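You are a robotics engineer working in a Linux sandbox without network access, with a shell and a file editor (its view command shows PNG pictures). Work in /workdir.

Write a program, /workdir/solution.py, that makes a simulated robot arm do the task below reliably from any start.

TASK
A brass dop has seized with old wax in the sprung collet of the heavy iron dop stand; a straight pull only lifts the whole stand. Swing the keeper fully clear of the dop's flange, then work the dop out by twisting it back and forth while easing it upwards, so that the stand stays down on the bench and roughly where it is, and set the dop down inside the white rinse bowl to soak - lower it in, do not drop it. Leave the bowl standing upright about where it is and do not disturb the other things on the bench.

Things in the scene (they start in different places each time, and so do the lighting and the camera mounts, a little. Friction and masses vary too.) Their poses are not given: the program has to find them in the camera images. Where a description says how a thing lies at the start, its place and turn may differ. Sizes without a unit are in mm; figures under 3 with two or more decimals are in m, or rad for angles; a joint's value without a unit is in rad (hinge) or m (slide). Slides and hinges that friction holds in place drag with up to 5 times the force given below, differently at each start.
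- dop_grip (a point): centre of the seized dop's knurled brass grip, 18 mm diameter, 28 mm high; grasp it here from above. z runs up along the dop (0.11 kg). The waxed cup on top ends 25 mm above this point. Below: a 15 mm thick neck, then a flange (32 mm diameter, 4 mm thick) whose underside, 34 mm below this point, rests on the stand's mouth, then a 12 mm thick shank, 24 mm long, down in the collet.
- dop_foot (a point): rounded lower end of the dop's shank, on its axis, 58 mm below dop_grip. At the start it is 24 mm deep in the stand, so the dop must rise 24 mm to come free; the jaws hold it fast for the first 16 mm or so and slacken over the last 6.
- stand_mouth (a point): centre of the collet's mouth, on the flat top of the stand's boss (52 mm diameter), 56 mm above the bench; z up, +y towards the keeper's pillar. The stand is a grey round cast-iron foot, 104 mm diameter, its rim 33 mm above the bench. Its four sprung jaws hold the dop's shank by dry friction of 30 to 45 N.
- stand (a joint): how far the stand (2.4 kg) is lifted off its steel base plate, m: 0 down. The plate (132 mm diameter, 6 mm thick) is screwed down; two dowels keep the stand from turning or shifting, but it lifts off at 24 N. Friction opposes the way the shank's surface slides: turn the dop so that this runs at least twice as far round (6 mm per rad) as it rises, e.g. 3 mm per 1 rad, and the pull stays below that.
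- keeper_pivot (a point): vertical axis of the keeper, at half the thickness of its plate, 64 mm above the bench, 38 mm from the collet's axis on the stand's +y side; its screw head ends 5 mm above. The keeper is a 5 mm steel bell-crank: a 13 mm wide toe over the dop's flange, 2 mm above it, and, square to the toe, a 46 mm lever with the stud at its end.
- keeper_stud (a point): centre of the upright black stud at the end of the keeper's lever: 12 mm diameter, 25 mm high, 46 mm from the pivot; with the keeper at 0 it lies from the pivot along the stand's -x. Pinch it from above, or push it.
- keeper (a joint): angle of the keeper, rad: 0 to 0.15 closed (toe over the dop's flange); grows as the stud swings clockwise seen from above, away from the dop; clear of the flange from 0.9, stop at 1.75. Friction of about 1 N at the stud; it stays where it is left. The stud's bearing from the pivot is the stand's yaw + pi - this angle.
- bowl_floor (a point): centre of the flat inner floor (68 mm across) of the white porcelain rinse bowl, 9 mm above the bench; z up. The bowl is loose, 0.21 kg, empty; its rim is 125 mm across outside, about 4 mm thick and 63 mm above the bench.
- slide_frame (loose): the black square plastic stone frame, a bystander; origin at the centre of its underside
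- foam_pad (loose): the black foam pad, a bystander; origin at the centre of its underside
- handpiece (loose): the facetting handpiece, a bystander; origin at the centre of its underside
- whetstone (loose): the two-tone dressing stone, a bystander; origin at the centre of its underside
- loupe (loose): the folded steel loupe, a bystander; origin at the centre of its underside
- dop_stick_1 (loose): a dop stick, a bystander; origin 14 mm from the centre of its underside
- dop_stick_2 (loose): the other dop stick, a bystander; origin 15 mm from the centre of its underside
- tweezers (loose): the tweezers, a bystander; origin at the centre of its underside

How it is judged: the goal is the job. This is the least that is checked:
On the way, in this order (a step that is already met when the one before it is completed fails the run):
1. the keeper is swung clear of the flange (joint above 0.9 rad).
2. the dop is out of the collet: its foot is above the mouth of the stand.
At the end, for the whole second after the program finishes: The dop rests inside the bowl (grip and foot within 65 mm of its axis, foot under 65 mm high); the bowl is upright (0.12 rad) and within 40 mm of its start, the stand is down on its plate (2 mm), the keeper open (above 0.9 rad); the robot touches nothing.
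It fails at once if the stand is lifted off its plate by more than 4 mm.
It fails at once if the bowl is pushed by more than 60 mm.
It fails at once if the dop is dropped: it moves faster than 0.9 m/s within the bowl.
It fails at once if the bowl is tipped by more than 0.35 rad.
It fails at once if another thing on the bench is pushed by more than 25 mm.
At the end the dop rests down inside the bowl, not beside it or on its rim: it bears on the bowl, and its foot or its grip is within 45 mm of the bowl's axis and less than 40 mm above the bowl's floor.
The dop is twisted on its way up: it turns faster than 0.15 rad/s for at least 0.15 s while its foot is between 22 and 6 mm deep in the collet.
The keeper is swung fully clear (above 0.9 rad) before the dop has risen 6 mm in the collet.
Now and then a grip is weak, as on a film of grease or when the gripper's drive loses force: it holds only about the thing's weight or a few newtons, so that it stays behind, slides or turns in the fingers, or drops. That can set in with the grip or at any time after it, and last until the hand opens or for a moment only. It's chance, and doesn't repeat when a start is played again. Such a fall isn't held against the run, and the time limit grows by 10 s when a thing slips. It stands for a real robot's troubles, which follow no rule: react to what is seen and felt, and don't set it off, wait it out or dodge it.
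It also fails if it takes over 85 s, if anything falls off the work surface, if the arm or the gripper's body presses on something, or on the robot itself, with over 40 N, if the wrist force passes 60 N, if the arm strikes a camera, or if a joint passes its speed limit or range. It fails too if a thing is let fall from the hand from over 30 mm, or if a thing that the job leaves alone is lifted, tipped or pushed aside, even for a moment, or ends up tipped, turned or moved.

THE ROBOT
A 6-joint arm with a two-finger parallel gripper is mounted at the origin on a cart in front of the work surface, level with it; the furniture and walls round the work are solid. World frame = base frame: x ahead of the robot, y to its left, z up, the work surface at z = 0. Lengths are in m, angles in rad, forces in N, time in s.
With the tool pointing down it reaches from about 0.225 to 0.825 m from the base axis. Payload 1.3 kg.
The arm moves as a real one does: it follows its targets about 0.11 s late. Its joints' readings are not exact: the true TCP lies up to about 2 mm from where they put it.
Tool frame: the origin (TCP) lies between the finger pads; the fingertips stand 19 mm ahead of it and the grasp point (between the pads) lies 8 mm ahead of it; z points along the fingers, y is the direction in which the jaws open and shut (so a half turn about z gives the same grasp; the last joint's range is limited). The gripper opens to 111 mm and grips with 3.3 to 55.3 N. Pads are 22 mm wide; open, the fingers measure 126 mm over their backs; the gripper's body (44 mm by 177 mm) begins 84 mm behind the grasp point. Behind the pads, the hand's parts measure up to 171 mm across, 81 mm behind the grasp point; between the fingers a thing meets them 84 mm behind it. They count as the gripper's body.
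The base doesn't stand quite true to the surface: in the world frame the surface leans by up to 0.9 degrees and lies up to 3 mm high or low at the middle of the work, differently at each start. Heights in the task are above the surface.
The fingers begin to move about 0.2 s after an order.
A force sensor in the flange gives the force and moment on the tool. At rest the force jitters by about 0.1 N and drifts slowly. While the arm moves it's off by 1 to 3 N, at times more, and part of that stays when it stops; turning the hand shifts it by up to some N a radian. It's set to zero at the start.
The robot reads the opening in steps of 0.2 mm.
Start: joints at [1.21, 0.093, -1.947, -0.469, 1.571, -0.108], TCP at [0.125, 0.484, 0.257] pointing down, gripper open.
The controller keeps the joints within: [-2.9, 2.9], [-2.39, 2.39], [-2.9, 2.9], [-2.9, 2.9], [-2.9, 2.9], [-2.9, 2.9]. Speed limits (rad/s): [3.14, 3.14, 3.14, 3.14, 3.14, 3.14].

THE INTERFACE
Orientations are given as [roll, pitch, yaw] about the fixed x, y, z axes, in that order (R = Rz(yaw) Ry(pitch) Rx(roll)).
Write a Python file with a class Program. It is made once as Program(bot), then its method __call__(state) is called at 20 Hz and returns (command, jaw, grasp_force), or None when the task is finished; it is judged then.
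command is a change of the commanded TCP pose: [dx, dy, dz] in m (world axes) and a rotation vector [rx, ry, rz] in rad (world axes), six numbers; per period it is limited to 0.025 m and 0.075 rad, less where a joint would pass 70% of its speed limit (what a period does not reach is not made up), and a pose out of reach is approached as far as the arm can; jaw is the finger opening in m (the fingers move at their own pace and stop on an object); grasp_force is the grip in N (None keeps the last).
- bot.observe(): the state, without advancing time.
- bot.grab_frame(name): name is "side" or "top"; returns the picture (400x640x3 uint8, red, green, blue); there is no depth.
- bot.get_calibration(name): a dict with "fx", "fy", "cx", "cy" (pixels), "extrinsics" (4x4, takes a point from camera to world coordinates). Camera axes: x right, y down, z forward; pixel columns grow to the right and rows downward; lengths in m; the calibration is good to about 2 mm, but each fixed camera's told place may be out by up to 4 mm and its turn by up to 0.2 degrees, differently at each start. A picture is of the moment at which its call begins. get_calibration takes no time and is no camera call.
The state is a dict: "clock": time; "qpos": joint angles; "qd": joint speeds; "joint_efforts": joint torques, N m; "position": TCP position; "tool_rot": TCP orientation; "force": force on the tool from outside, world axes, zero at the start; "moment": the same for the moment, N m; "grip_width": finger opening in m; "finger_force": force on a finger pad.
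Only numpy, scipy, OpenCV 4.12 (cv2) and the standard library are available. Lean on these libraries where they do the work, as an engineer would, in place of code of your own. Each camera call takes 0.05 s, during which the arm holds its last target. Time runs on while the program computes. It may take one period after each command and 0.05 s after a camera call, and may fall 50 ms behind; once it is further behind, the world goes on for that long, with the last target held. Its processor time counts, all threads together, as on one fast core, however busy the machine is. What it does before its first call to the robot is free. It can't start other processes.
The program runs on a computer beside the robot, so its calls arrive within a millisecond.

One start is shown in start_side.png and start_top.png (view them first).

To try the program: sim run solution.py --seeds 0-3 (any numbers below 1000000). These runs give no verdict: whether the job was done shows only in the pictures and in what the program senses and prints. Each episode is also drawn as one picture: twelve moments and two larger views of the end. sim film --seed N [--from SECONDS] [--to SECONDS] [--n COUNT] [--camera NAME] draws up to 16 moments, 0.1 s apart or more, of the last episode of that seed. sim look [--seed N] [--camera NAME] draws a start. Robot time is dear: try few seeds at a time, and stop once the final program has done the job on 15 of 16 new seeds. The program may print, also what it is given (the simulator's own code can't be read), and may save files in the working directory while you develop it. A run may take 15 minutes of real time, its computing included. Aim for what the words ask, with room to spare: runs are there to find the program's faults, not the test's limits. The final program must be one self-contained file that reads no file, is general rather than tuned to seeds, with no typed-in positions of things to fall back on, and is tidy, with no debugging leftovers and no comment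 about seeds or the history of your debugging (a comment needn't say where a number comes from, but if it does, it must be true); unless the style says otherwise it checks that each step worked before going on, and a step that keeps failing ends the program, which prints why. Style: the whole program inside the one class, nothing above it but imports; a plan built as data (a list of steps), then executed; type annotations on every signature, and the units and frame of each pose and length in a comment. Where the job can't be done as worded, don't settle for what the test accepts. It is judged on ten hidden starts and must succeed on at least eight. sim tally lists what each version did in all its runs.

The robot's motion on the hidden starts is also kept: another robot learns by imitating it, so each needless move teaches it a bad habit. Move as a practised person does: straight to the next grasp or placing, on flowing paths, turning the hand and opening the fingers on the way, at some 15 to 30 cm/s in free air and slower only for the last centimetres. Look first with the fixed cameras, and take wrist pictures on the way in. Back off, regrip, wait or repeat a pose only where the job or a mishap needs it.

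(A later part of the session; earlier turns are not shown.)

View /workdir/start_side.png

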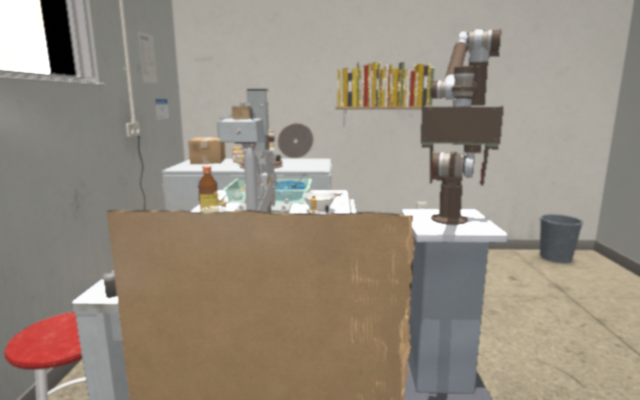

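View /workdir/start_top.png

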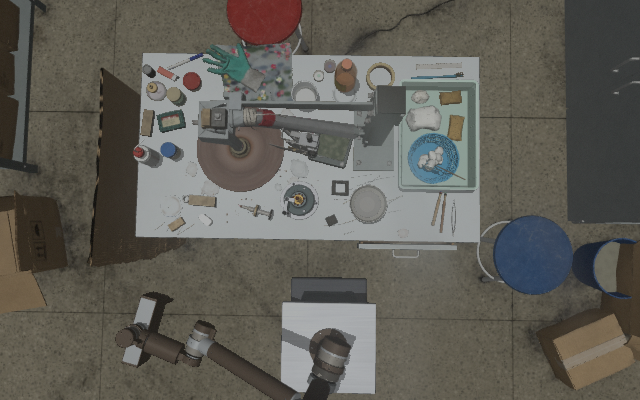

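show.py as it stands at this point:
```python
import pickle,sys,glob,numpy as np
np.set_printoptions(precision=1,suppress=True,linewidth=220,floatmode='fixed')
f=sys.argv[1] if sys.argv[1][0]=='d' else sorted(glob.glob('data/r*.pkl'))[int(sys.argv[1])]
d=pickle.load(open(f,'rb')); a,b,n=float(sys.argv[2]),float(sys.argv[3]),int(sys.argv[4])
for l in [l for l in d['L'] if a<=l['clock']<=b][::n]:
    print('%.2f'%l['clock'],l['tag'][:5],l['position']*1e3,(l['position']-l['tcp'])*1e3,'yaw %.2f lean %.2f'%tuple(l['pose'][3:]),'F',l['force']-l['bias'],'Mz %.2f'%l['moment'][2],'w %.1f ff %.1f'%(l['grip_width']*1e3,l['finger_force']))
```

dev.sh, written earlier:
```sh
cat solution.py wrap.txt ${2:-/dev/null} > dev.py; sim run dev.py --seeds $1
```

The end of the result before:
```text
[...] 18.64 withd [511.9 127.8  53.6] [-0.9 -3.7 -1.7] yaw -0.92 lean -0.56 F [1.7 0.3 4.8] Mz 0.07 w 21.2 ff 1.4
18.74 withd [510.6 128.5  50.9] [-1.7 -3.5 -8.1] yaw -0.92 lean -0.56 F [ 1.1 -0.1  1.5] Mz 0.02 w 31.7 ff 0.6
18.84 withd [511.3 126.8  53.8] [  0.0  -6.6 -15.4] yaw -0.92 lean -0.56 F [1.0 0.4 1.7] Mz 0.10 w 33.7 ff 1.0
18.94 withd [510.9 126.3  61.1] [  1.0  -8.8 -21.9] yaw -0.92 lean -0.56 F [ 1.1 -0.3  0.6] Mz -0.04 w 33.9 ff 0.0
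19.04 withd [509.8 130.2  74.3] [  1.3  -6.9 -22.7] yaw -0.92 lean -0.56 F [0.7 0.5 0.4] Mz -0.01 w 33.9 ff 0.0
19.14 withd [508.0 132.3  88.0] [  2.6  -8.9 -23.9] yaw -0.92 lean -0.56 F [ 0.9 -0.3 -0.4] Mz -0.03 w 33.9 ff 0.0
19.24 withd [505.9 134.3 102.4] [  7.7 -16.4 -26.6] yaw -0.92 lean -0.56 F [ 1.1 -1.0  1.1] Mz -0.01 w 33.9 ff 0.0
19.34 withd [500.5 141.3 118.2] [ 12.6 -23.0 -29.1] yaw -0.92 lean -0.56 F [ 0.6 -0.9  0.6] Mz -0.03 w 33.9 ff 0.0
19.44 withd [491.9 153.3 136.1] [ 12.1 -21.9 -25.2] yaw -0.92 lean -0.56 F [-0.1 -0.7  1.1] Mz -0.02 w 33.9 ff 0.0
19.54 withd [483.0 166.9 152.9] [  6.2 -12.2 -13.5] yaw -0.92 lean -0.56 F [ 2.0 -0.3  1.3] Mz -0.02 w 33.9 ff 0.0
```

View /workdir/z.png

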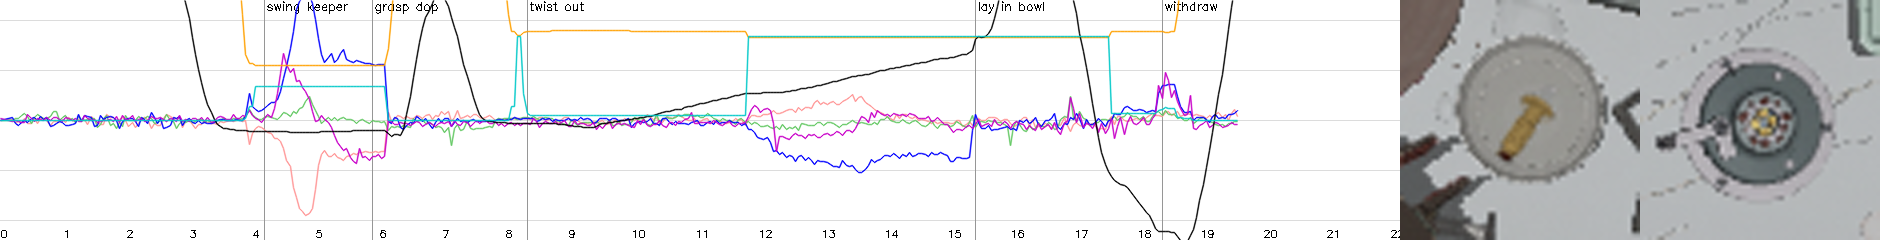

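```bash
cd /workdir; python3 show.py -1 15.2 15.6 1; sim film --seed 3 --from 8 --to 16.2 --n 12 --camera side; sh dev.sh 0-1; python3 plot.py 3
```

View /workdir/z.png

```text
15.24 twist [ 476.7 -141.4  126.0] [-3.9  1.7 -5.6] yaw -0.44 lean 0.00 F [-1.3 -1.1 -7.7] Mz -0.04 w 16.6 ff 50.0
15.29 twist [ 476.7 -141.6  126.4] [-3.9  1.5 -5.5] yaw -0.37 lean 0.00 F [-0.9 -1.4 -7.7] Mz -0.02 w 16.6 ff 50.0
15.34 twist [ 476.7 -141.8  126.8] [-3.9  1.3 -5.4] yaw -0.30 lean 0.00 F [-0.3 -0.4 -7.5] Mz -0.02 w 16.6 ff 50.0
15.39 twist [ 477.2 -142.3  127.9] [-3.4  0.8 -4.6] yaw -0.23 lean 0.00 F [-1.2  0.9 -2.0] Mz -0.03 w 16.6 ff 50.0
15.44 lay i [ 480.3 -143.7  132.3] [-0.3 -0.6 -0.3] yaw -0.23 lean 0.00 F [-0.0 -1.5  1.2] Mz -0.02 w 16.6 ff 50.0
15.49 lay i [ 481.1 -143.8  133.4] [ 0.5 -0.7 -0.2] yaw -0.23 lean 0.00 F [ 0.3 -0.5 -0.6] Mz 0.00 w 16.6 ff 50.0
15.54 lay i [ 480.5 -143.2  132.9] [-0.1 -0.1 -3.0] yaw -0.23 lean 0.00 F [-0.1 -0.4 -1.7] Mz -0.03 w 16.6 ff 50.0
15.59 lay i [ 480.6 -142.6  133.3] [-0.0  0.5 -6.3] yaw -0.23 lean 0.00 F [-0.2 -0.4 -1.6] Mz -0.02 w 16.6 ff 50.0
picture: /workdir/pics/part_0_3.png
seed 0: ran (20.07 s, 0.12 s of it while the program computed)
  peaks (forces smoothed over 0.04 s; joint_speed as a share of its limit): {'wrist_N': 10.83, 'joint_speed': 0.49}
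  printed:
    The dop lies in the bowl.
    data/r1799219671518.pkl survey@0.0 pinch stud@3.0 swing keeper@4.8 grasp dop@7.3 twist out@13.2 lay in bowl@17.4 withdraw@18.7
    stand (0.442+0.253j) yaw -0.26 bowl (0.45-0.143j) shift (-4.8-1.2j)
seed 1: ran (21.68 s, 0.08 s of it while the program computed)
  peaks (forces smoothed over 0.04 s; joint_speed as a share of its limit): {'wrist_N': 25.07, 'joint_speed': 0.47}
  printed:
    The dop lies in the bowl.
    data/r1799219671523.pkl survey@0.0 pinch stud@4.4 swing keeper@6.1 grasp dop@8.6 twist out@15.1 lay in bowl@19.0 withdraw@20.3
    stand (0.441-0.216j) yaw 0.64 bowl (0.464+0.184j) shift (2.3-4.3j)
seed 0 drawn, picture: /workdir/pics/film_20_0.png
seed 1 drawn, picture: /workdir/pics/film_20_1.png
2 run
```

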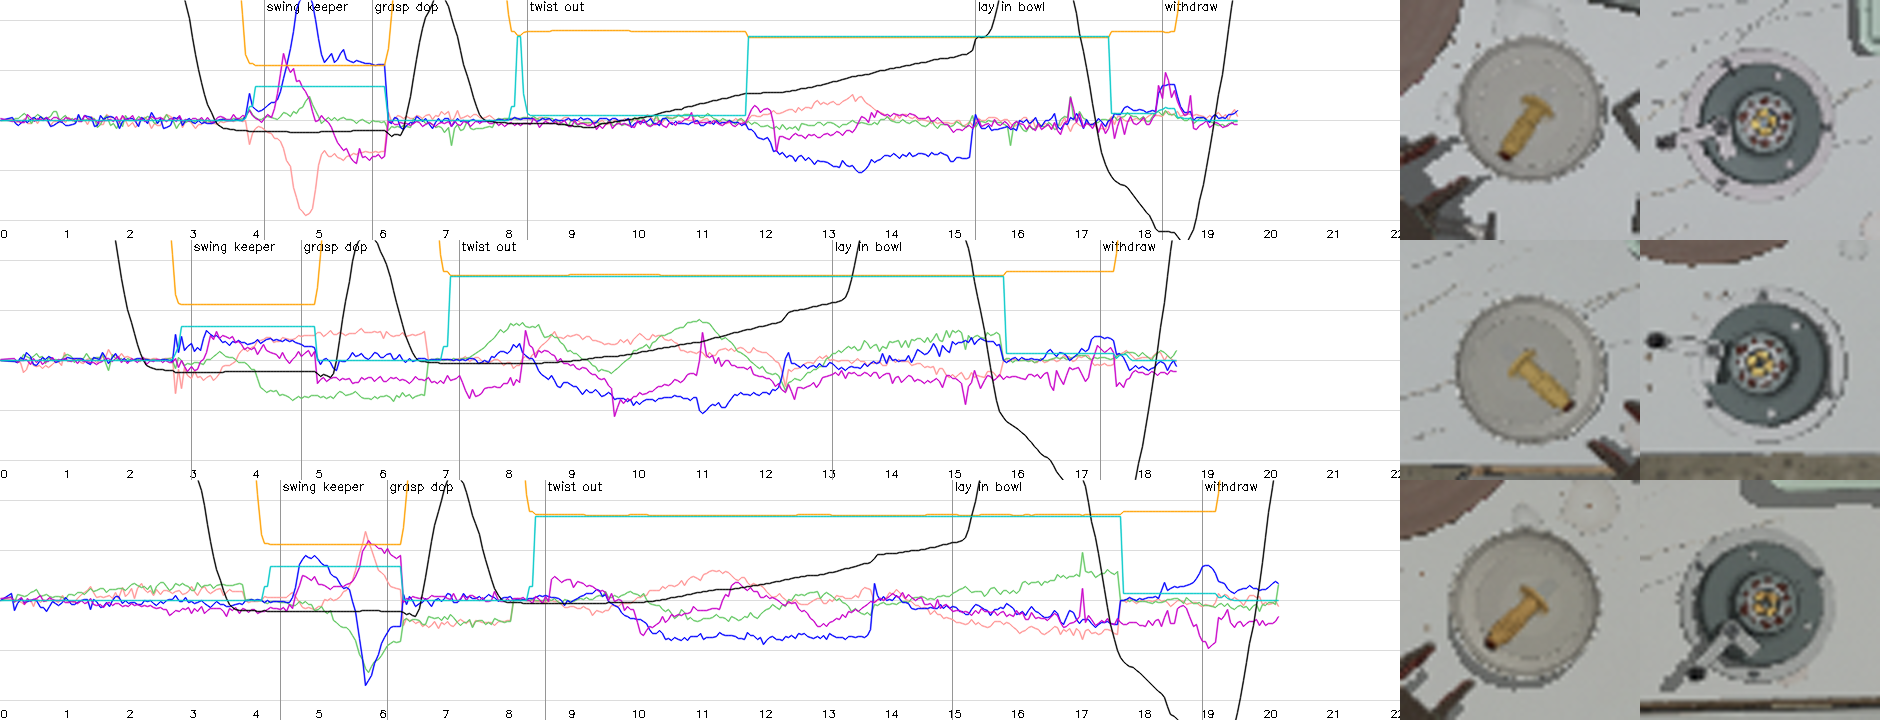

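```bash
cd /workdir; cat > s2.py <<'E'
import pickle,sys,glob,numpy as np
from scipy.spatial.transform import Rotation as Rot
np.set_printoptions(precision=2,suppress=True,linewidth=220,floatmode='fixed')
d=pickle.load(open(sorted(glob.glob('data/r*.pkl'))[int(sys.argv[1])],'rb'))
for l in [l for l in d['L'] if l['tag']=='twist out'][::2]:
    R=Rot.from_euler('xyz',l['tool_rot'])
    print('%.2f'%l['clock'],(l['position']*1e3).round(1),((l['position']-l['tcp'])*1e3).round(1),'qd6 %.2f'%l['qd'][5],'F',(l['force']-l['bias']).round(1),'M',l['moment'],'tau',l['joint_efforts'],'tilt',R.as_matrix()[:2,2]*1e3)
n,g=d['dbg'];s=np.linalg.lstsq(n,g,rcond=None)[0];print(g*1e3,(g-n@s)*1e3)
E
python3 s2.py -1; python3 s2.py -2 | tail -3
```

View /workdir/pics/part_0_3.png

```text
8.63 [ 443.40 -220.40   98.70] [ 0.20 -0.00  0.60] qd6 0.00 F [-0.40 -0.00  0.80] M [0.01 0.11 0.01] tau [-1.59 -5.73  3.59 -3.14  0.14 -0.14] tilt [ 0.41 -0.36]
8.73 [ 443.40 -220.40   98.70] [ 0.20 -0.00  0.20] qd6 0.34 F [-0.10 -0.00  0.40] M [0.04 0.13 0.08] tau [-1.58 -6.08  3.60 -3.04  0.13  0.18] tilt [ 0.28 -0.47]
8.83 [ 443.40 -220.50   98.70] [ 0.20 -0.10 -0.30] qd6 1.02 F [-0.40 -0.50  0.30] M [-0.01  0.05  0.08] tau [-1.59 -7.51  3.81 -2.61  0.11  0.21] tilt [ 0.24 -0.75]
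8.93 [ 443.40 -220.50   98.70] [ 0.10 -0.10 -0.90] qd6 1.31 F [-1.50  0.00 -1.00] M [-0.05  0.04  0.08] tau [-1.58 -9.23  4.09 -1.91  0.12  0.19] tilt [ 0.09 -1.00]
9.03 [ 443.40 -220.60   98.70] [ 0.10 -0.20 -1.50] qd6 1.38 F [-1.30 -0.30 -0.50] M [-0.08 -0.00  0.08] tau [ -1.59 -10.90   4.37  -1.17   0.13   0.19] tilt [-0.10 -1.32]
9.13 [ 443.30 -220.70   98.70] [ 0.00 -0.30 -2.00] qd6 1.39 F [-1.80  0.20  0.40] M [-0.14 -0.12  0.07] tau [ -1.59 -12.57   4.65  -0.96   0.13   0.21] tilt [-0.71 -1.54]
9.23 [ 443.20 -220.80   98.70] [-0.10 -0.40 -2.60] qd6 1.41 F [-1.30  0.20  0.90] M [-0.18 -0.20  0.07] tau [ -1.59 -14.23   4.93  -0.80   0.12   0.20] tilt [-1.44 -1.77]
9.33 [ 443.10 -220.80   98.70] [-0.20 -0.40 -3.10] qd6 1.39 F [-2.00  0.10  1.30] M [-0.26 -0.27  0.06] tau [ -1.59 -15.87   5.23  -0.65   0.12   0.21] tilt [-2.19 -1.89]
9.43 [ 443.00 -220.90   98.70] [-0.20 -0.50 -3.70] qd6 1.36 F [-2.20  0.60  2.10] M [-0.31 -0.32  0.04] tau [ -1.60 -17.54   5.52  -0.49   0.13   0.18] tilt [-2.85 -1.85]
9.53 [ 442.70 -220.90   98.80] [-0.50 -0.50 -4.20] qd6 1.43 F [-2.50  0.80  0.60] M [-0.42 -0.45  0.04] tau [ -1.61 -17.53   5.77  -0.43   0.11   0.21] tilt [-3.72 -1.51]
9.63 [ 442.40 -220.90   98.80] [-0.80 -0.50 -4.70] qd6 1.39 F [-2.20  0.60 -0.30] M [-0.47 -0.58 -0.00] tau [ -1.64 -18.17   6.02  -0.47   0.12   0.20] tilt [-4.56 -0.56]
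9.73 [ 442.00 -220.80   98.90] [-1.20 -0.40 -5.20] qd6 1.35 F [-1.20  0.80 -1.00] M [-0.56 -0.72 -0.01] tau [ -1.63 -18.71   6.30  -0.46   0.13   0.18] tilt [-5.83 -0.10]
9.83 [ 441.70 -220.60   98.90] [-1.50 -0.20 -5.50] qd6 1.33 F [-0.60  0.80 -2.50] M [-0.68 -0.84 -0.00] tau [ -1.64 -19.24   6.60  -0.47   0.12   0.20] tilt [-6.78  0.49]
9.93 [ 441.50 -220.60   99.00] [-1.70 -0.10 -5.50] qd6 0.79 F [-0.60  1.50 -3.30] M [-0.73 -0.88 -0.03] tau [ -1.63 -19.52   6.77  -0.48   0.13   0.19] tilt [-7.63  0.78]
10.03 [ 441.50 -220.50   99.00] [-1.70 -0.10 -5.80] qd6 0.07 F [-0.30  1.30 -3.60] M [-0.76 -0.97 -0.04] tau [ -1.62 -19.73   6.82  -0.45   0.12   0.18] tilt [-7.77  1.04]
10.13 [ 441.50 -220.50   99.10] [-1.70 -0.10 -6.30] qd6 -1.04 F [ 0.50  0.80 -3.80] M [-0.81 -1.11 -0.14] tau [ -1.64 -20.12   6.98  -0.40   0.12  -0.20] tilt [-7.76  1.48]
10.23 [ 441.50 -220.20   99.20] [-1.70  0.20 -6.70] qd6 -1.26 F [ 0.90  0.20 -4.60] M [-0.86 -1.29 -0.12] tau [ -1.62 -20.65   6.81  -0.44   0.13  -0.18] tilt [-7.72  2.84]
10.33 [ 441.50 -220.20   99.50] [-1.70  0.20 -6.90] qd6 -1.38 F [ 1.90 -0.90 -6.60] M [-0.92 -1.38 -0.11] tau [ -1.63 -20.95   6.87  -0.44   0.12  -0.19] tilt [-8.26  3.05]
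10.43 [ 441.40 -220.20   99.90] [-1.80  0.20 -7.10] qd6 -1.39 F [ 1.90 -1.10 -6.00] M [-0.96 -1.43 -0.09] tau [ -1.63 -21.18   6.88  -0.44   0.13  -0.17] tilt [-8.55  3.16]
10.53 [ 441.40 -220.20  100.30] [-1.80  0.20 -7.20] qd6 -1.40 F [ 2.20 -2.20 -7.80] M [-0.99 -1.48 -0.09] tau [ -1.62 -21.31   6.90  -0.43   0.12  -0.18] tilt [-8.80  3.21]
10.63 [ 441.40 -220.20  100.80] [-1.90  0.30 -7.30] qd6 -1.40 F [ 3.00 -2.60 -8.10] M [-1.03 -1.51 -0.06] tau [ -1.61 -21.39   6.91  -0.42   0.12  -0.17] tilt [-8.90  3.28]
10.73 [ 441.40 -220.20  101.30] [-1.90  0.30 -7.40] qd6 -1.39 F [ 3.00 -3.20 -8.00] M [-1.04 -1.54 -0.06] tau [ -1.63 -21.44   6.93  -0.42   0.12  -0.17] tilt [-8.94  3.36]
10.83 [ 441.50 -220.20  101.90] [-1.90  0.30 -7.40] qd6 -1.40 F [ 3.00 -2.40 -7.60] M [-1.06 -1.55 -0.05] tau [ -1.65 -21.48   6.97  -0.42   0.13  -0.17] tilt [-8.94  3.52]
10.93 [ 441.60 -220.10  102.40] [-2.00  0.50 -7.50] qd6 -1.40 F [ 4.40 -3.50 -7.20] M [-1.06 -1.56 -0.05] tau [ -1.62 -21.50   7.03  -0.41   0.13  -0.17] tilt [-8.85  3.85]
11.03 [ 441.70 -220.10  102.90] [-2.00  0.60 -7.50] qd6 -1.40 F [ 4.30 -4.20 -7.20] M [-1.04 -1.56 -0.04] tau [ -1.64 -21.51   7.10  -0.43   0.12  -0.18] tilt [-8.78  4.32]
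11.13 [ 441.80 -220.10  103.30] [-2.10  0.80 -7.60] qd6 -1.39 F [ 5.20 -3.80 -8.00] M [-1.04 -1.52 -0.04] tau [ -1.69 -21.49   7.20  -0.45   0.13  -0.18] tilt [-8.81  5.06]
11.23 [ 441.90 -219.90  103.80] [-2.10  1.10 -7.50] qd6 -1.32 F [ 5.60 -3.60 -7.50] M [-1.00 -1.49 -0.04] tau [ -1.67 -21.48   7.33  -0.49   0.13  -0.17] tilt [-8.73  5.87]
11.33 [ 442.00 -219.90  104.10] [-2.30  1.20 -7.30] qd6 -0.80 F [ 5.80 -3.00 -7.20] M [-0.95 -1.44 -0.03] tau [ -1.63 -21.31   7.48  -0.53   0.12  -0.16] tilt [-8.79  6.68]
11.43 [ 442.10 -219.80  104.30] [-2.40  1.30 -7.40] qd6 -0.10 F [ 5.30 -3.50 -6.90] M [-0.84 -1.28 -0.00] tau [ -1.54 -21.19   7.59  -0.59   0.12  -0.13] tilt [-8.87  7.16]
11.53 [ 442.20 -219.80  104.30] [-2.60  1.40 -7.90] qd6 0.67 F [ 5.60 -4.20 -7.10] M [-0.88 -1.30  0.01] tau [ -1.48 -21.41   7.76  -0.62   0.12   0.15] tilt [-9.42  7.41]
11.63 [ 442.10 -220.00  104.50] [-2.80  1.40 -8.30] qd6 1.23 F [ 4.10 -3.70 -7.20] M [-0.86 -1.24  0.07] tau [ -1.49 -21.39   7.90  -0.66   0.13   0.19] tilt [-10.54   7.01]
11.73 [ 442.10 -220.10  104.90] [-3.00  1.30 -8.50] qd6 1.36 F [ 4.60 -3.80 -7.70] M [-0.87 -1.24  0.06] tau [ -1.51 -21.55   8.00  -0.68   0.13   0.18] tilt [-11.30   6.77]
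11.83 [ 442.00 -220.30  105.30] [-3.10  1.30 -8.60] qd6 1.40 F [ 3.60 -3.40 -6.50] M [-0.87 -1.25  0.04] tau [ -1.54 -21.61   8.11  -0.72   0.13   0.17] tilt [-11.99   6.55]
11.93 [ 442.00 -220.30  105.70] [-3.20  1.30 -8.80] qd6 1.40 F [ 3.30 -3.30 -7.00] M [-0.85 -1.21  0.04] tau [ -1.54 -21.65   8.21  -0.73   0.11   0.17] tilt [-12.68   6.42]
12.03 [ 441.90 -220.40  106.10] [-3.30  1.30 -8.90] qd6 1.39 F [ 2.80 -2.90 -7.50] M [-0.83 -1.19  0.01] tau [ -1.58 -21.68   8.30  -0.77   0.11   0.18] tilt [-13.22   6.18]
12.13 [ 441.90 -220.50  106.60] [-3.40  1.20 -9.00] qd6 1.39 F [ 1.60 -2.00 -8.20] M [-0.82 -1.17  0.02] tau [ -1.60 -21.71   8.39  -0.79   0.13   0.15] tilt [-13.70   6.15]
12.23 [ 441.80 -220.50  107.00] [-3.50  1.20 -9.10] qd6 1.39 F [ 0.60 -0.80 -7.30] M [-0.80 -1.15  0.01] tau [ -1.58 -21.73   8.47  -0.80   0.12   0.16] tilt [-14.09   6.13]
12.33 [ 441.70 -220.50  107.50] [-3.50  1.20 -9.20] qd6 1.39 F [ 1.30 -1.80 -8.00] M [-0.81 -1.13 -0.01] tau [ -1.60 -21.73   8.53  -0.82   0.12   0.16] tilt [-14.35   6.15]
12.43 [ 441.70 -220.50  108.00] [-3.60  1.20 -9.20] qd6 1.39 F [ 0.00 -1.30 -7.30] M [-0.78 -1.12 -0.02] tau [ -1.60 -21.72   8.57  -0.83   0.13   0.16] tilt [-14.48   6.20]
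12.53 [ 441.70 -220.40  108.60] [-3.60  1.30 -9.20] qd6 1.40 F [-0.50 -0.00 -7.10] M [-0.77 -1.11 -0.02] tau [ -1.59 -21.70   8.62  -0.83   0.13   0.17] tilt [-14.57   6.28]
12.63 [ 441.70 -220.40  109.10] [-3.60  1.30 -9.10] qd6 1.34 F [-0.60  0.80 -6.70] M [-0.76 -1.11 -0.03] tau [ -1.59 -21.65   8.66  -0.84   0.13   0.15] tilt [-14.61   6.30]
12.73 [ 441.70 -220.40  109.50] [-3.60  1.30 -8.70] qd6 0.81 F [-0.90  0.90 -6.70] M [-0.74 -1.10 -0.04] tau [ -1.60 -21.60   8.67  -0.85   0.13   0.15] tilt [-14.62   6.42]
12.83 [ 441.60 -220.40  109.80] [-3.60  1.30 -8.70] qd6 0.11 F [-0.50  1.60 -7.50] M [-0.74 -1.10 -0.07] tau [ -1.61 -21.55   8.70  -0.84   0.13   0.12] tilt [-14.57   6.40]
12.93 [ 441.60 -220.40  109.90] [-3.60  1.30 -9.20] qd6 -0.79 F [ 0.20  1.70 -7.30] M [-0.77 -1.13 -0.11] tau [ -1.60 -21.85   8.68  -0.84   0.11  -0.14] tilt [-14.63   6.62]
13.03 [ 441.70 -220.40  110.30] [-3.60  1.30 -9.30] qd6 -1.23 F [-0.60  1.00 -7.10] M [-0.77 -1.16 -0.10] tau [ -1.59 -21.79   8.68  -0.82   0.12  -0.16] tilt [-14.55   6.67]
13.13 [ 441.70 -220.40  110.90] [-3.50  1.30 -9.30] qd6 -1.36 F [ 0.00  1.00 -6.70] M [-0.78 -1.14 -0.09] tau [ -1.59 -21.67   8.67  -0.82   0.12  -0.14] tilt [-14.41   6.58]
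13.23 [ 441.80 -220.40  111.50] [-3.50  1.30 -9.20] qd6 -1.40 F [ 1.00 -0.20 -7.50] M [-0.77 -1.16 -0.07] tau [ -1.59 -21.58   8.65  -0.81   0.12  -0.16] tilt [-14.31   6.43]
13.33 [ 441.80 -220.50  112.10] [-3.40  1.20 -9.10] qd6 -1.40 F [ 0.80 -0.60 -7.40] M [-0.78 -1.12 -0.06] tau [ -1.60 -21.51   8.62  -0.79   0.13  -0.16] tilt [-14.08   6.29]
13.43 [ 441.90 -220.50  112.70] [-3.40  1.20 -9.10] qd6 -1.40 F [ 0.20 -1.40 -7.40] M [-0.78 -1.15 -0.05] tau [ -1.59 -21.43   8.59  -0.76   0.13  -0.15] tilt [-13.91   6.13]
13.53 [ 442.00 -220.60  113.40] [-3.30  1.10 -9.00] qd6 -1.39 F [ 0.90 -1.80 -7.50] M [-0.79 -1.16 -0.04] tau [ -1.60 -21.35   8.55  -0.75   0.12  -0.15] tilt [-13.59   5.98]
13.63 [ 442.10 -220.60  114.10] [-3.20  1.10 -8.90] qd6 -1.40 F [ 1.90 -2.70 -7.40] M [-0.80 -1.18 -0.03] tau [ -1.60 -21.27   8.51  -0.72   0.12  -0.15] tilt [-13.26   5.84]
13.73 [ 442.20 -220.60  114.70] [-3.10  1.10 -8.80] qd6 -1.40 F [ 2.40 -2.50 -7.10] M [-0.80 -1.20 -0.02] tau [ -1.65 -21.17   8.45  -0.70   0.11  -0.15] tilt [-12.90   5.76]
13.83 [ 443.10 -220.90  116.70] [-2.20  0.90 -7.30] qd6 -1.41 F [-0.50 -0.90  3.20] M [-0.23 -0.31 -0.01] tau [ -1.69 -17.86   7.73  -0.41   0.12  -0.13] tilt [-8.64  4.62]
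13.93 [ 443.40 -220.70  118.10] [-1.90  1.20 -6.50] qd6 -1.46 F [ 0.30 -0.80 -0.10] M [-0.27 -0.36  0.01] tau [ -1.70 -18.10   8.11  -0.70   0.13  -0.12] tilt [-7.41  5.15]
14.03 [ 443.10 -220.40  118.50] [-2.20  1.40 -6.60] qd6 -1.42 F [ 0.60 -0.90 -0.00] M [-0.21 -0.24  0.01] tau [ -1.69 -17.76   8.46  -0.79   0.13  -0.12] tilt [-8.11  5.80]
14.13 [ 442.80 -220.20  118.70] [-2.50  1.60 -6.40] qd6 -0.85 F [ 1.10 -0.60 -0.10] M [-0.19 -0.22  0.03] tau [ -1.69 -17.79   8.68  -0.82   0.13  -0.10] tilt [-8.75  6.28]
14.23 [ 442.60 -220.20  118.80] [-2.70  1.60 -6.50] qd6 -0.13 F [ 1.50 -0.60  0.30] M [-0.21 -0.25  0.01] tau [ -1.66 -17.99   8.64  -0.80   0.13  -0.11] tilt [-9.23  6.14]
14.33 [ 442.20 -220.10  119.30] [-3.10  1.70 -6.60] qd6 0.66 F [ 0.10 -0.40 -0.50] M [-0.09 -0.06  0.01] tau [ -1.57 -18.43   9.58  -1.13   0.11   0.13] tilt [-11.05   6.38]
14.43 [ 441.80 -220.20  119.70] [-3.50  1.60 -6.80] qd6 1.21 F [-0.20  0.30 -1.70] M [-0.08  0.00  0.01] tau [ -1.58 -18.75   9.90  -1.19   0.11   0.12] tilt [-12.29   5.39]
14.53 [ 441.50 -220.20  120.00] [-3.80  1.60 -7.00] qd6 1.37 F [-1.10  0.40 -1.80] M [-0.06  0.02  0.01] tau [ -1.58 -18.79  10.26  -1.24   0.11   0.13] tilt [-13.19   5.41]
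14.63 [ 441.40 -220.00  120.30] [-3.90  1.80 -7.20] qd6 1.44 F [-1.40  0.50 -1.70] M [-0.01  0.02 -0.02] tau [ -1.58 -19.06  10.04  -1.30   0.11   0.13] tilt [-13.74   5.93]
14.73 [ 441.40 -220.10  120.90] [-3.90  1.70 -7.20] qd6 1.45 F [-2.80  0.30 -1.50] M [-0.04  0.05 -0.01] tau [ -1.59 -18.96  10.06  -1.29   0.12   0.12] tilt [-13.65   5.71]
14.83 [ 441.40 -220.10  121.40] [-3.90  1.70 -7.20] qd6 1.45 F [-2.80  0.80 -1.70] M [-0.03  0.04  0.00] tau [ -1.60 -18.94  10.09  -1.29   0.11   0.12] tilt [-13.78   5.77]
14.93 [ 441.40 -220.10  122.00] [-3.80  1.70 -7.20] qd6 1.39 F [-3.70  0.80 -1.80] M [-0.02  0.04 -0.02] tau [ -1.63 -18.93  10.09  -1.30   0.11   0.12] tilt [-13.65   5.83]
15.03 [ 441.30 -220.00  122.60] [-3.70  1.80 -7.20] qd6 1.40 F [-3.80  0.80 -1.60] M [-0.02  0.06 -0.03] tau [ -1.70 -18.93  10.11  -1.30   0.12   0.12] tilt [-13.75   5.86]
[ 0.03  0.03  0.04  0.02  0.01 -0.09 -0.22 -0.43 -0.66 -0.88 -1.12 -1.39 -1.62 -1.84 -2.10 -2.30 -2.52 -2.72 -2.92 -3.14 -3.33 -3.50 -3.68 -3.82 -3.97 -4.05 -4.19 -4.34 -4.55 -4.65 -4.71 -4.78 -4.80 -4.80] [-0.04 -0.04 -0.03 -0.04 -0.03 -0.03 -0.01 -0.02 -0.02 -0.00  0.00 -0.01  0.00  0.02 -0.01  0.02  0.02  0.05  0.06  0.04  0.04  0.05  0.04  0.07  0.06  0.12  0.11  0.07 -0.05 -0.07 -0.09 -0.13 -0.13 -0.13]
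12.97 [437.90 255.80 121.80] [-2.10 -1.10 -4.00] qd6 -1.45 F [ 0.70 -1.30 -0.80] M [-0.30 -0.20 -0.09] tau [  1.45 -19.53  10.00  -1.28   0.08  -0.14] tilt [-7.61 -2.96]
13.07 [437.90 255.90 122.30] [-2.10 -1.00 -4.10] qd6 -1.39 F [ 0.90  0.30 -1.20] M [-0.26 -0.19 -0.07] tau [  1.47 -19.54  10.00  -1.29   0.09  -0.13] tilt [-7.58 -3.15]
[ 4.18  4.22  4.18  4.22  4.18  4.14  4.04  3.90  3.73  3.54  3.36  3.15  2.92  2.73  2.49  2.28  2.02  1.76  1.52  1.28  1.01  0.79  0.53  0.28  0.02 -0.24 -0.50 -0.77 -1.03 -1.24 -1.45 -1.61 -1.69 -1.75 -1.81] [ 0.00  0.03 -0.00  0.05  0.03  0.03  0.03  0.02  0.01 -0.01 -0.01 -0.02 -0.04 -0.02 -0.03 -0.01 -0.03 -0.05 -0.04 -0.02 -0.04  0.00  0.00  0.02  0.02  0.02  0.02  0.02  0.01  0.03  0.02  0.01  0.01  0.01 -0.01]
```

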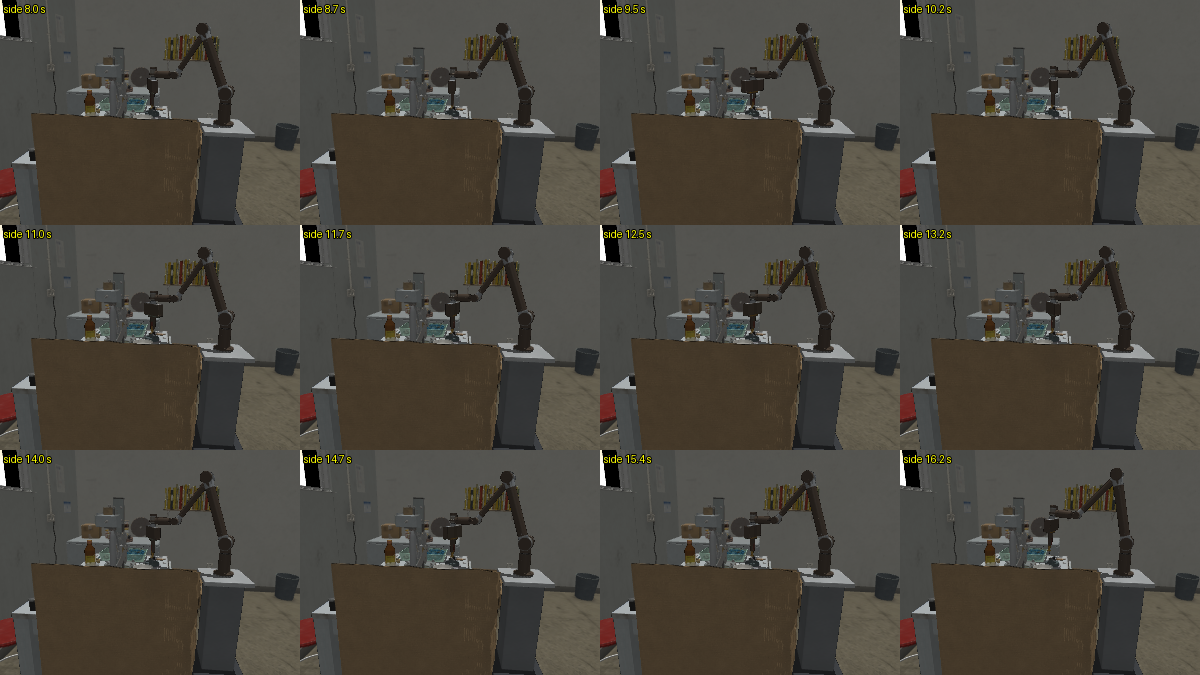

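```bash
cd /workdir; python3 show.py -1 17.2 20 1; python3 show.py -2 15.5 18.2 2; sim film --seed 1 --from 17.6 --to 20.4 --n 12 --camera top
```

View /workdir/pics/film_20_1.png

```text
17.23 lay i [455.2 193.0 139.1] [-2.3  4.2 23.3] yaw -0.77 lean -0.70 F [-6.0  5.6 -3.9] Mz -0.06 w 17.2 ff 50.0
17.28 lay i [454.6 195.4 131.5] [-3.0  6.8 23.1] yaw -0.77 lean -0.70 F [-6.6  5.7 -4.7] Mz -0.08 w 17.2 ff 50.0
17.33 lay i [455.7 195.6 125.0] [-2.1  7.2 24.0] yaw -0.77 lean -0.70 F [-6.6  4.6 -5.4] Mz -0.10 w 17.2 ff 50.0
17.38 lay i [456.8 196.3 118.5] [-1.1  7.9 25.0] yaw -0.77 lean -0.70 F [-6.8  5.0 -4.9] Mz -0.09 w 17.2 ff 50.0
17.43 lay i [457.6 196.8 111.3] [-0.4  8.5 25.0] yaw -0.77 lean -0.70 F [-6.6  5.3 -4.5] Mz -0.08 w 17.2 ff 50.0
17.48 lay i [458.4 197.1 104.3] [ 0.2  9.0 24.2] yaw -0.77 lean -0.70 F [-5.8  5.2 -4.5] Mz -0.09 w 17.2 ff 50.0
17.53 lay i [458.9 197.5  97.2] [ 0.6  9.5 21.8] yaw -0.77 lean -0.70 F [-5.9  6.1 -4.3] Mz -0.08 w 17.2 ff 50.0
17.58 lay i [459.1 197.5  90.2] [ 0.8  9.6 17.6] yaw -0.77 lean -0.70 F [-6.1  5.5 -4.7] Mz -0.09 w 17.2 ff 50.0
17.63 lay i [459.1 197.7  84.1] [ 0.8  9.7 12.7] yaw -0.77 lean -0.70 F [-6.8  5.1 -4.8] Mz -0.10 w 17.2 ff 50.0
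17.68 lay i [459.1 197.6  79.7] [0.8 9.7 8.6] yaw -0.77 lean -0.70 F [-6.8  5.7 -4.8] Mz -0.07 w 17.2 ff 50.0
17.73 lay i [459.0 196.6  77.1] [0.7 8.7 6.0] yaw -0.77 lean -0.70 F [0.0 0.0 0.0] Mz -0.09 w 17.2 ff 50.0
17.78 lay i [458.7 195.8  75.2] [0.4 7.7 4.4] yaw -0.77 lean -0.70 F [-0.1 -0.0 -0.1] Mz -0.10 w 17.8 ff 4.0
17.83 lay i [458.3 194.9  74.1] [0.3 6.7 3.7] yaw -0.77 lean -0.70 F [-0.4  0.2  0.1] Mz -0.10 w 17.8 ff 4.0
17.88 lay i [458.3 193.7  73.5] [0.5 5.3 3.9] yaw -0.77 lean -0.69 F [ 0.2 -0.3  0.6] Mz -0.09 w 17.8 ff 4.0
17.93 lay i [458.2 192.8  72.8] [0.8 4.0 4.3] yaw -0.77 lean -0.69 F [-0.3  0.2  0.2] Mz -0.09 w 17.8 ff 4.0
17.98 lay i [458.0 191.9  71.9] [1.0 2.7 4.6] yaw -0.77 lean -0.68 F [-0.6 -0.3 -0.1] Mz -0.09 w 17.8 ff 4.0
18.03 lay i [457.9 191.1  71.1] [1.3 1.5 5.0] yaw -0.77 lean -0.68 F [-0.3 -0.3  0.3] Mz -0.10 w 17.8 ff 4.0
18.08 lay i [457.6 190.9  69.8] [1.4 0.8 5.0] yaw -0.77 lean -0.67 F [ 0.0 -0.4  0.1] Mz -0.10 w 17.8 ff 4.0
18.13 lay i [457.2 190.8  68.5] [1.5 0.3 4.9] yaw -0.77 lean -0.67 F [-0.2 -0.3  0.3] Mz -0.11 w 17.8 ff 4.0
18.18 lay i [456.9 190.8  67.2] [ 1.6 -0.1  4.9] yaw -0.77 lean -0.66 F [-0.1 -0.5  0.6] Mz -0.08 w 17.8 ff 4.0
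18.23 lay i [456.5 190.9  65.9] [ 1.7 -0.4  4.9] yaw -0.77 lean -0.65 F [-0.4 -0.7  0.6] Mz -0.10 w 17.8 ff 4.0
18.28 lay i [456.2 191.2  64.7] [ 1.8 -0.5  4.8] yaw -0.77 lean -0.65 F [-0.1 -0.2  0.7] Mz -0.08 w 17.8 ff 4.0
18.33 lay i [455.7 191.5  63.3] [ 1.7 -0.7  4.5] yaw -0.77 lean -0.63 F [ 0.2 -0.5  0.3] Mz -0.08 w 17.8 ff 4.0
18.38 lay i [455.4 191.4  62.4] [ 1.8 -1.1  4.6] yaw -0.77 lean -0.62 F [-0.4 -0.5  1.9] Mz -0.11 w 17.8 ff 4.0
18.43 lay i [455.2 191.7  61.1] [ 2.0 -1.2  4.3] yaw -0.77 lean -0.60 F [-0.1 -0.2  3.5] Mz -0.07 w 17.8 ff 4.0
18.48 lay i [453.6 192.1  57.3] [ 0.7 -1.2  1.4] yaw -0.77 lean -0.58 F [-0.6  0.1  2.0] Mz -0.04 w 17.8 ff 4.0
18.53 lay i [452.2 192.3  54.3] [-0.3 -1.3 -0.7] yaw -0.77 lean -0.56 F [-1.3  0.1  2.2] Mz -0.09 w 17.8 ff 4.0
18.58 lay i [451.9 192.3  53.4] [-0.3 -1.6 -0.7] yaw -0.77 lean -0.54 F [-0.8  0.3  2.7] Mz -0.09 w 17.8 ff 4.0
18.63 lay i [451.1 192.5  52.1] [-0.7 -1.8 -1.0] yaw -0.77 lean -0.52 F [-0.2  0.2  2.6] Mz -0.03 w 17.8 ff 4.0
18.68 lay i [450.1 192.7  50.6] [-1.3 -1.9 -1.5] yaw -0.77 lean -0.50 F [-0.0 -0.2  2.6] Mz -0.03 w 17.8 ff 4.0
18.73 lay i [449.3 192.7  49.4] [-1.7 -2.3 -1.8] yaw -0.77 lean -0.48 F [-0.3 -0.7  2.7] Mz -0.02 w 17.8 ff 4.0
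18.78 lay i [448.4 192.7  48.2] [-2.3 -2.7 -2.1] yaw -0.77 lean -0.46 F [-0.9  0.6  2.9] Mz -0.03 w 17.8 ff 4.0
18.83 lay i [447.6 192.8  46.9] [-2.7 -2.9 -2.4] yaw -0.77 lean -0.45 F [-0.7 -0.0  3.0] Mz -0.07 w 17.8 ff 4.0
18.88 lay i [447.2 193.0  46.0] [-2.8 -3.1 -2.4] yaw -0.77 lean -0.43 F [-0.5 -0.6  3.4] Mz -0.11 w 17.8 ff 4.0
18.93 lay i [447.0 193.1  45.2] [-2.7 -3.3 -2.2] yaw -0.77 lean -0.41 F [-0.5 -0.7  4.3] Mz -0.10 w 17.8 ff 4.0
18.98 lay i [447.1 193.2  45.0] [-2.1 -3.6 -1.5] yaw -0.77 lean -0.39 F [-1.0 -0.6  5.4] Mz -0.14 w 17.8 ff 4.0
19.03 withd [447.3 193.3  44.7] [-1.9 -3.5 -1.7] yaw -0.77 lean -0.39 F [-1.3 -1.0  6.6] Mz -0.17 w 17.8 ff 4.0
19.08 withd [447.5 193.4  44.5] [-1.7 -3.3 -2.0] yaw -0.77 lean -0.39 F [-0.9 -1.1  6.9] Mz -0.16 w 17.8 ff 4.0
19.13 withd [447.7 193.5  44.4] [-1.5 -3.2 -2.1] yaw -0.77 lean -0.39 F [-1.0 -1.1  6.9] Mz -0.19 w 17.8 ff 4.0
19.18 withd [447.8 193.5  44.4] [-1.5 -3.2 -2.1] yaw -0.77 lean -0.39 F [-1.3 -1.3  6.3] Mz -0.18 w 17.8 ff 4.0
19.23 withd [447.8 193.6  44.4] [-1.4 -3.2 -2.0] yaw -0.77 lean -0.39 F [-0.5 -1.5  5.3] Mz -0.17 w 17.8 ff 4.0
19.28 withd [447.7 195.1  43.9] [-1.5 -1.7 -2.9] yaw -0.77 lean -0.39 F [ 1.3 -0.8  3.6] Mz -0.07 w 21.2 ff 1.8
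19.33 withd [448.3 195.1  44.3] [-0.8 -1.8 -3.6] yaw -0.77 lean -0.39 F [ 0.4 -0.6  3.5] Mz -0.08 w 27.7 ff 1.8
19.38 withd [448.8 194.5  44.9] [ 0.0 -2.7 -5.7] yaw -0.77 lean -0.39 F [ 1.1 -1.3  3.4] Mz -0.06 w 31.7 ff 2.4
19.43 withd [449.1 194.0  45.5] [ 0.8 -3.7 -9.6] yaw -0.77 lean -0.39 F [ 1.0 -0.7  2.4] Mz -0.04 w 33.1 ff 0.8
19.48 withd [448.9 193.2  46.8] [  1.4  -5.3 -14.4] yaw -0.77 lean -0.39 F [-0.0 -1.5  1.7] Mz -0.09 w 33.7 ff 0.0
19.53 withd [448.9 192.7  50.0] [  2.2  -6.6 -18.3] yaw -0.77 lean -0.39 F [ 0.5 -1.8  1.3] Mz -0.11 w 33.9 ff 0.0
19.58 withd [448.2 193.6  54.9] [  2.4  -6.5 -20.6] yaw -0.77 lean -0.39 F [ 0.1 -1.3  1.9] Mz -0.09 w 33.9 ff 0.0
19.63 withd [447.3 195.1  60.9] [  2.3  -5.9 -21.9] yaw -0.77 lean -0.39 F [-0.3 -1.1  2.1] Mz -0.09 w 33.9 ff 0.0
19.68 withd [446.5 196.4  67.9] [  2.6  -5.6 -22.2] yaw -0.77 lean -0.39 F [-1.2 -1.4  2.3] Mz -0.11 w 33.9 ff 0.0
19.73 withd [445.7 197.6  75.2] [  3.3  -5.9 -22.7] yaw -0.77 lean -0.39 F [-0.2 -1.2  2.4] Mz -0.09 w 33.9 ff 0.0
19.78 withd [444.7 198.6  82.4] [  4.9  -7.3 -23.7] yaw -0.77 lean -0.39 F [ 0.9 -2.1  2.8] Mz -0.09 w 33.9 ff 0.0
19.83 withd [443.5 199.7  89.9] [  7.6 -10.1 -25.4] yaw -0.77 lean -0.39 F [ 0.9 -1.1  2.2] Mz -0.09 w 33.9 ff 0.0
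19.88 withd [441.8 201.0  97.6] [ 10.9 -13.7 -27.5] yaw -0.77 lean -0.39 F [ 0.5 -0.9  2.3] Mz -0.08 w 33.9 ff 0.0
19.93 withd [439.3 202.7 106.1] [ 14.3 -17.7 -29.5] yaw -0.77 lean -0.39 F [ 0.6 -2.3  1.9] Mz -0.10 w 33.9 ff 0.0
19.98 withd [435.1 207.1 115.1] [ 16.1 -19.2 -30.6] yaw -0.77 lean -0.39 F [-0.9 -1.0  2.2] Mz -0.08 w 33.9 ff 0.0
15.53 lay i [ 437.6 -161.7  119.8] [-0.1 -8.7 26.6] yaw 0.83 lean -0.70 F [-3.2  4.4  4.3] Mz -0.11 w 17.0 ff 50.0
15.62 lay i [ 437.6 -161.6  104.2] [-0.3 -8.9 24.3] yaw 0.83 lean -0.70 F [-2.2  5.4  3.6] Mz -0.06 w 17.0 ff 50.0
15.72 lay i [ 437.8 -161.9   90.0] [-0.2 -9.4 17.4] yaw 0.83 lean -0.70 F [-2.5  5.1  3.6] Mz -0.08 w 17.0 ff 50.0
15.82 lay i [ 437.7 -161.9   79.6] [-0.4 -9.3  8.4] yaw 0.83 lean -0.70 F [-3.4  5.2  3.0] Mz -0.06 w 17.0 ff 50.0
15.93 lay i [ 438.1 -160.6   75.5] [ 0.1 -8.0  4.7] yaw 0.83 lean -0.70 F [ 0.1  0.4 -0.5] Mz -0.07 w 17.8 ff 4.0
16.02 lay i [ 437.9 -158.5   73.7] [ 0.4 -5.4  4.1] yaw 0.83 lean -0.69 F [ 0.1 -0.4  0.4] Mz -0.06 w 17.8 ff 4.0
16.12 lay i [ 437.7 -156.6   72.0] [ 0.9 -2.7  4.7] yaw 0.83 lean -0.68 F [-0.0 -0.1 -0.0] Mz -0.07 w 17.8 ff 4.0
16.23 lay i [ 437.3 -155.4   69.7] [ 1.4 -0.6  4.9] yaw 0.83 lean -0.67 F [ 0.1 -0.2  0.2] Mz -0.08 w 17.8 ff 4.0
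16.32 lay i [ 436.6 -154.8   66.8] [1.5 0.9 4.6] yaw 0.83 lean -0.66 F [-0.2 -0.1  0.4] Mz -0.06 w 17.8 ff 4.0
16.43 lay i [ 435.9 -154.8   64.1] [1.6 1.8 4.2] yaw 0.83 lean -0.65 F [-0.4 -0.2  0.1] Mz -0.06 w 17.8 ff 4.0
16.52 lay i [ 435.0 -155.4   61.5] [1.4 2.0 3.7] yaw 0.83 lean -0.62 F [-0.5 -0.0  0.5] Mz -0.06 w 17.8 ff 4.0
16.62 lay i [ 434.5 -156.5   60.0] [1.6 1.6 4.1] yaw 0.83 lean -0.58 F [0.1 0.1 2.0] Mz -0.10 w 17.8 ff 4.0
16.73 lay i [ 431.6 -157.3   55.6] [-0.6  1.5  1.5] yaw 0.83 lean -0.54 F [-0.3  0.6  0.6] Mz -0.04 w 17.8 ff 4.0
16.82 lay i [ 429.8 -156.7   51.8] [-1.7  2.8 -0.4] yaw 0.83 lean -0.50 F [0.8 0.5 1.4] Mz -0.10 w 17.8 ff 4.0
16.93 lay i [ 428.3 -156.5   48.3] [-2.6  3.8 -1.9] yaw 0.83 lean -0.46 F [ 0.6  0.4 -0.0] Mz -0.03 w 17.8 ff 4.0
17.02 lay i [ 427.8 -157.0   46.4] [-2.3  4.1 -1.9] yaw 0.83 lean -0.43 F [-0.0  0.7  0.9] Mz -0.03 w 17.8 ff 4.0
17.12 lay i [ 428.4 -157.3   45.5] [-1.2  4.5 -0.9] yaw 0.83 lean -0.39 F [0.4 0.9 2.2] Mz -0.05 w 17.8 ff 4.0
17.23 lay i [ 429.2 -156.6   44.4] [ 0.1  5.7 -0.7] yaw 0.83 lean -0.36 F [0.8 0.3 2.0] Mz -0.07 w 17.8 ff 4.0
17.32 lay i [ 429.5 -156.6   43.7] [ 0.7  5.9 -0.8] yaw 0.83 lean -0.35 F [-1.1  0.5  4.7] Mz 0.02 w 17.8 ff 4.0
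17.43 withd [ 429.7 -156.7   43.5] [ 0.9  5.9 -1.0] yaw 0.83 lean -0.35 F [-1.2  0.4  4.8] Mz 0.05 w 17.8 ff 4.0
17.52 withd [ 429.8 -156.7   43.4] [ 1.0  5.8 -1.1] yaw 0.83 lean -0.35 F [-1.1  0.3  4.5] Mz 0.04 w 17.8 ff 4.0
17.62 withd [ 429.9 -156.8   43.4] [ 1.0  5.8 -1.1] yaw 0.83 lean -0.35 F [-0.8  0.2  4.0] Mz 0.03 w 17.8 ff 4.0
17.73 withd [ 429.1 -157.8   42.7] [ 0.4  4.9 -3.3] yaw 0.83 lean -0.35 F [1.0 1.1 1.4] Mz -0.09 w 27.7 ff 2.4
17.82 withd [ 428.2 -158.2   42.9] [  0.3   5.4 -10.3] yaw 0.83 lean -0.35 F [ 1.9  1.6 -0.6] Mz -0.08 w 29.1 ff 3.0
17.93 withd [ 426.5 -159.2   47.2] [  0.1   6.0 -19.3] yaw 0.83 lean -0.35 F [ 0.6  1.5 -1.8] Mz -0.05 w 33.3 ff 0.0
18.02 withd [ 425.9 -161.3   58.5] [  1.1   5.7 -22.6] yaw 0.83 lean -0.35 F [ 0.3  0.7 -1.8] Mz -0.05 w 33.9 ff 0.0
18.12 withd [ 424.5 -163.4   72.6] [  2.2   6.3 -23.7] yaw 0.83 lean -0.35 F [ 0.4  0.8 -1.8] Mz -0.06 w 33.9 ff 0.0
picture: /workdir/pics/part_1_1.png
```

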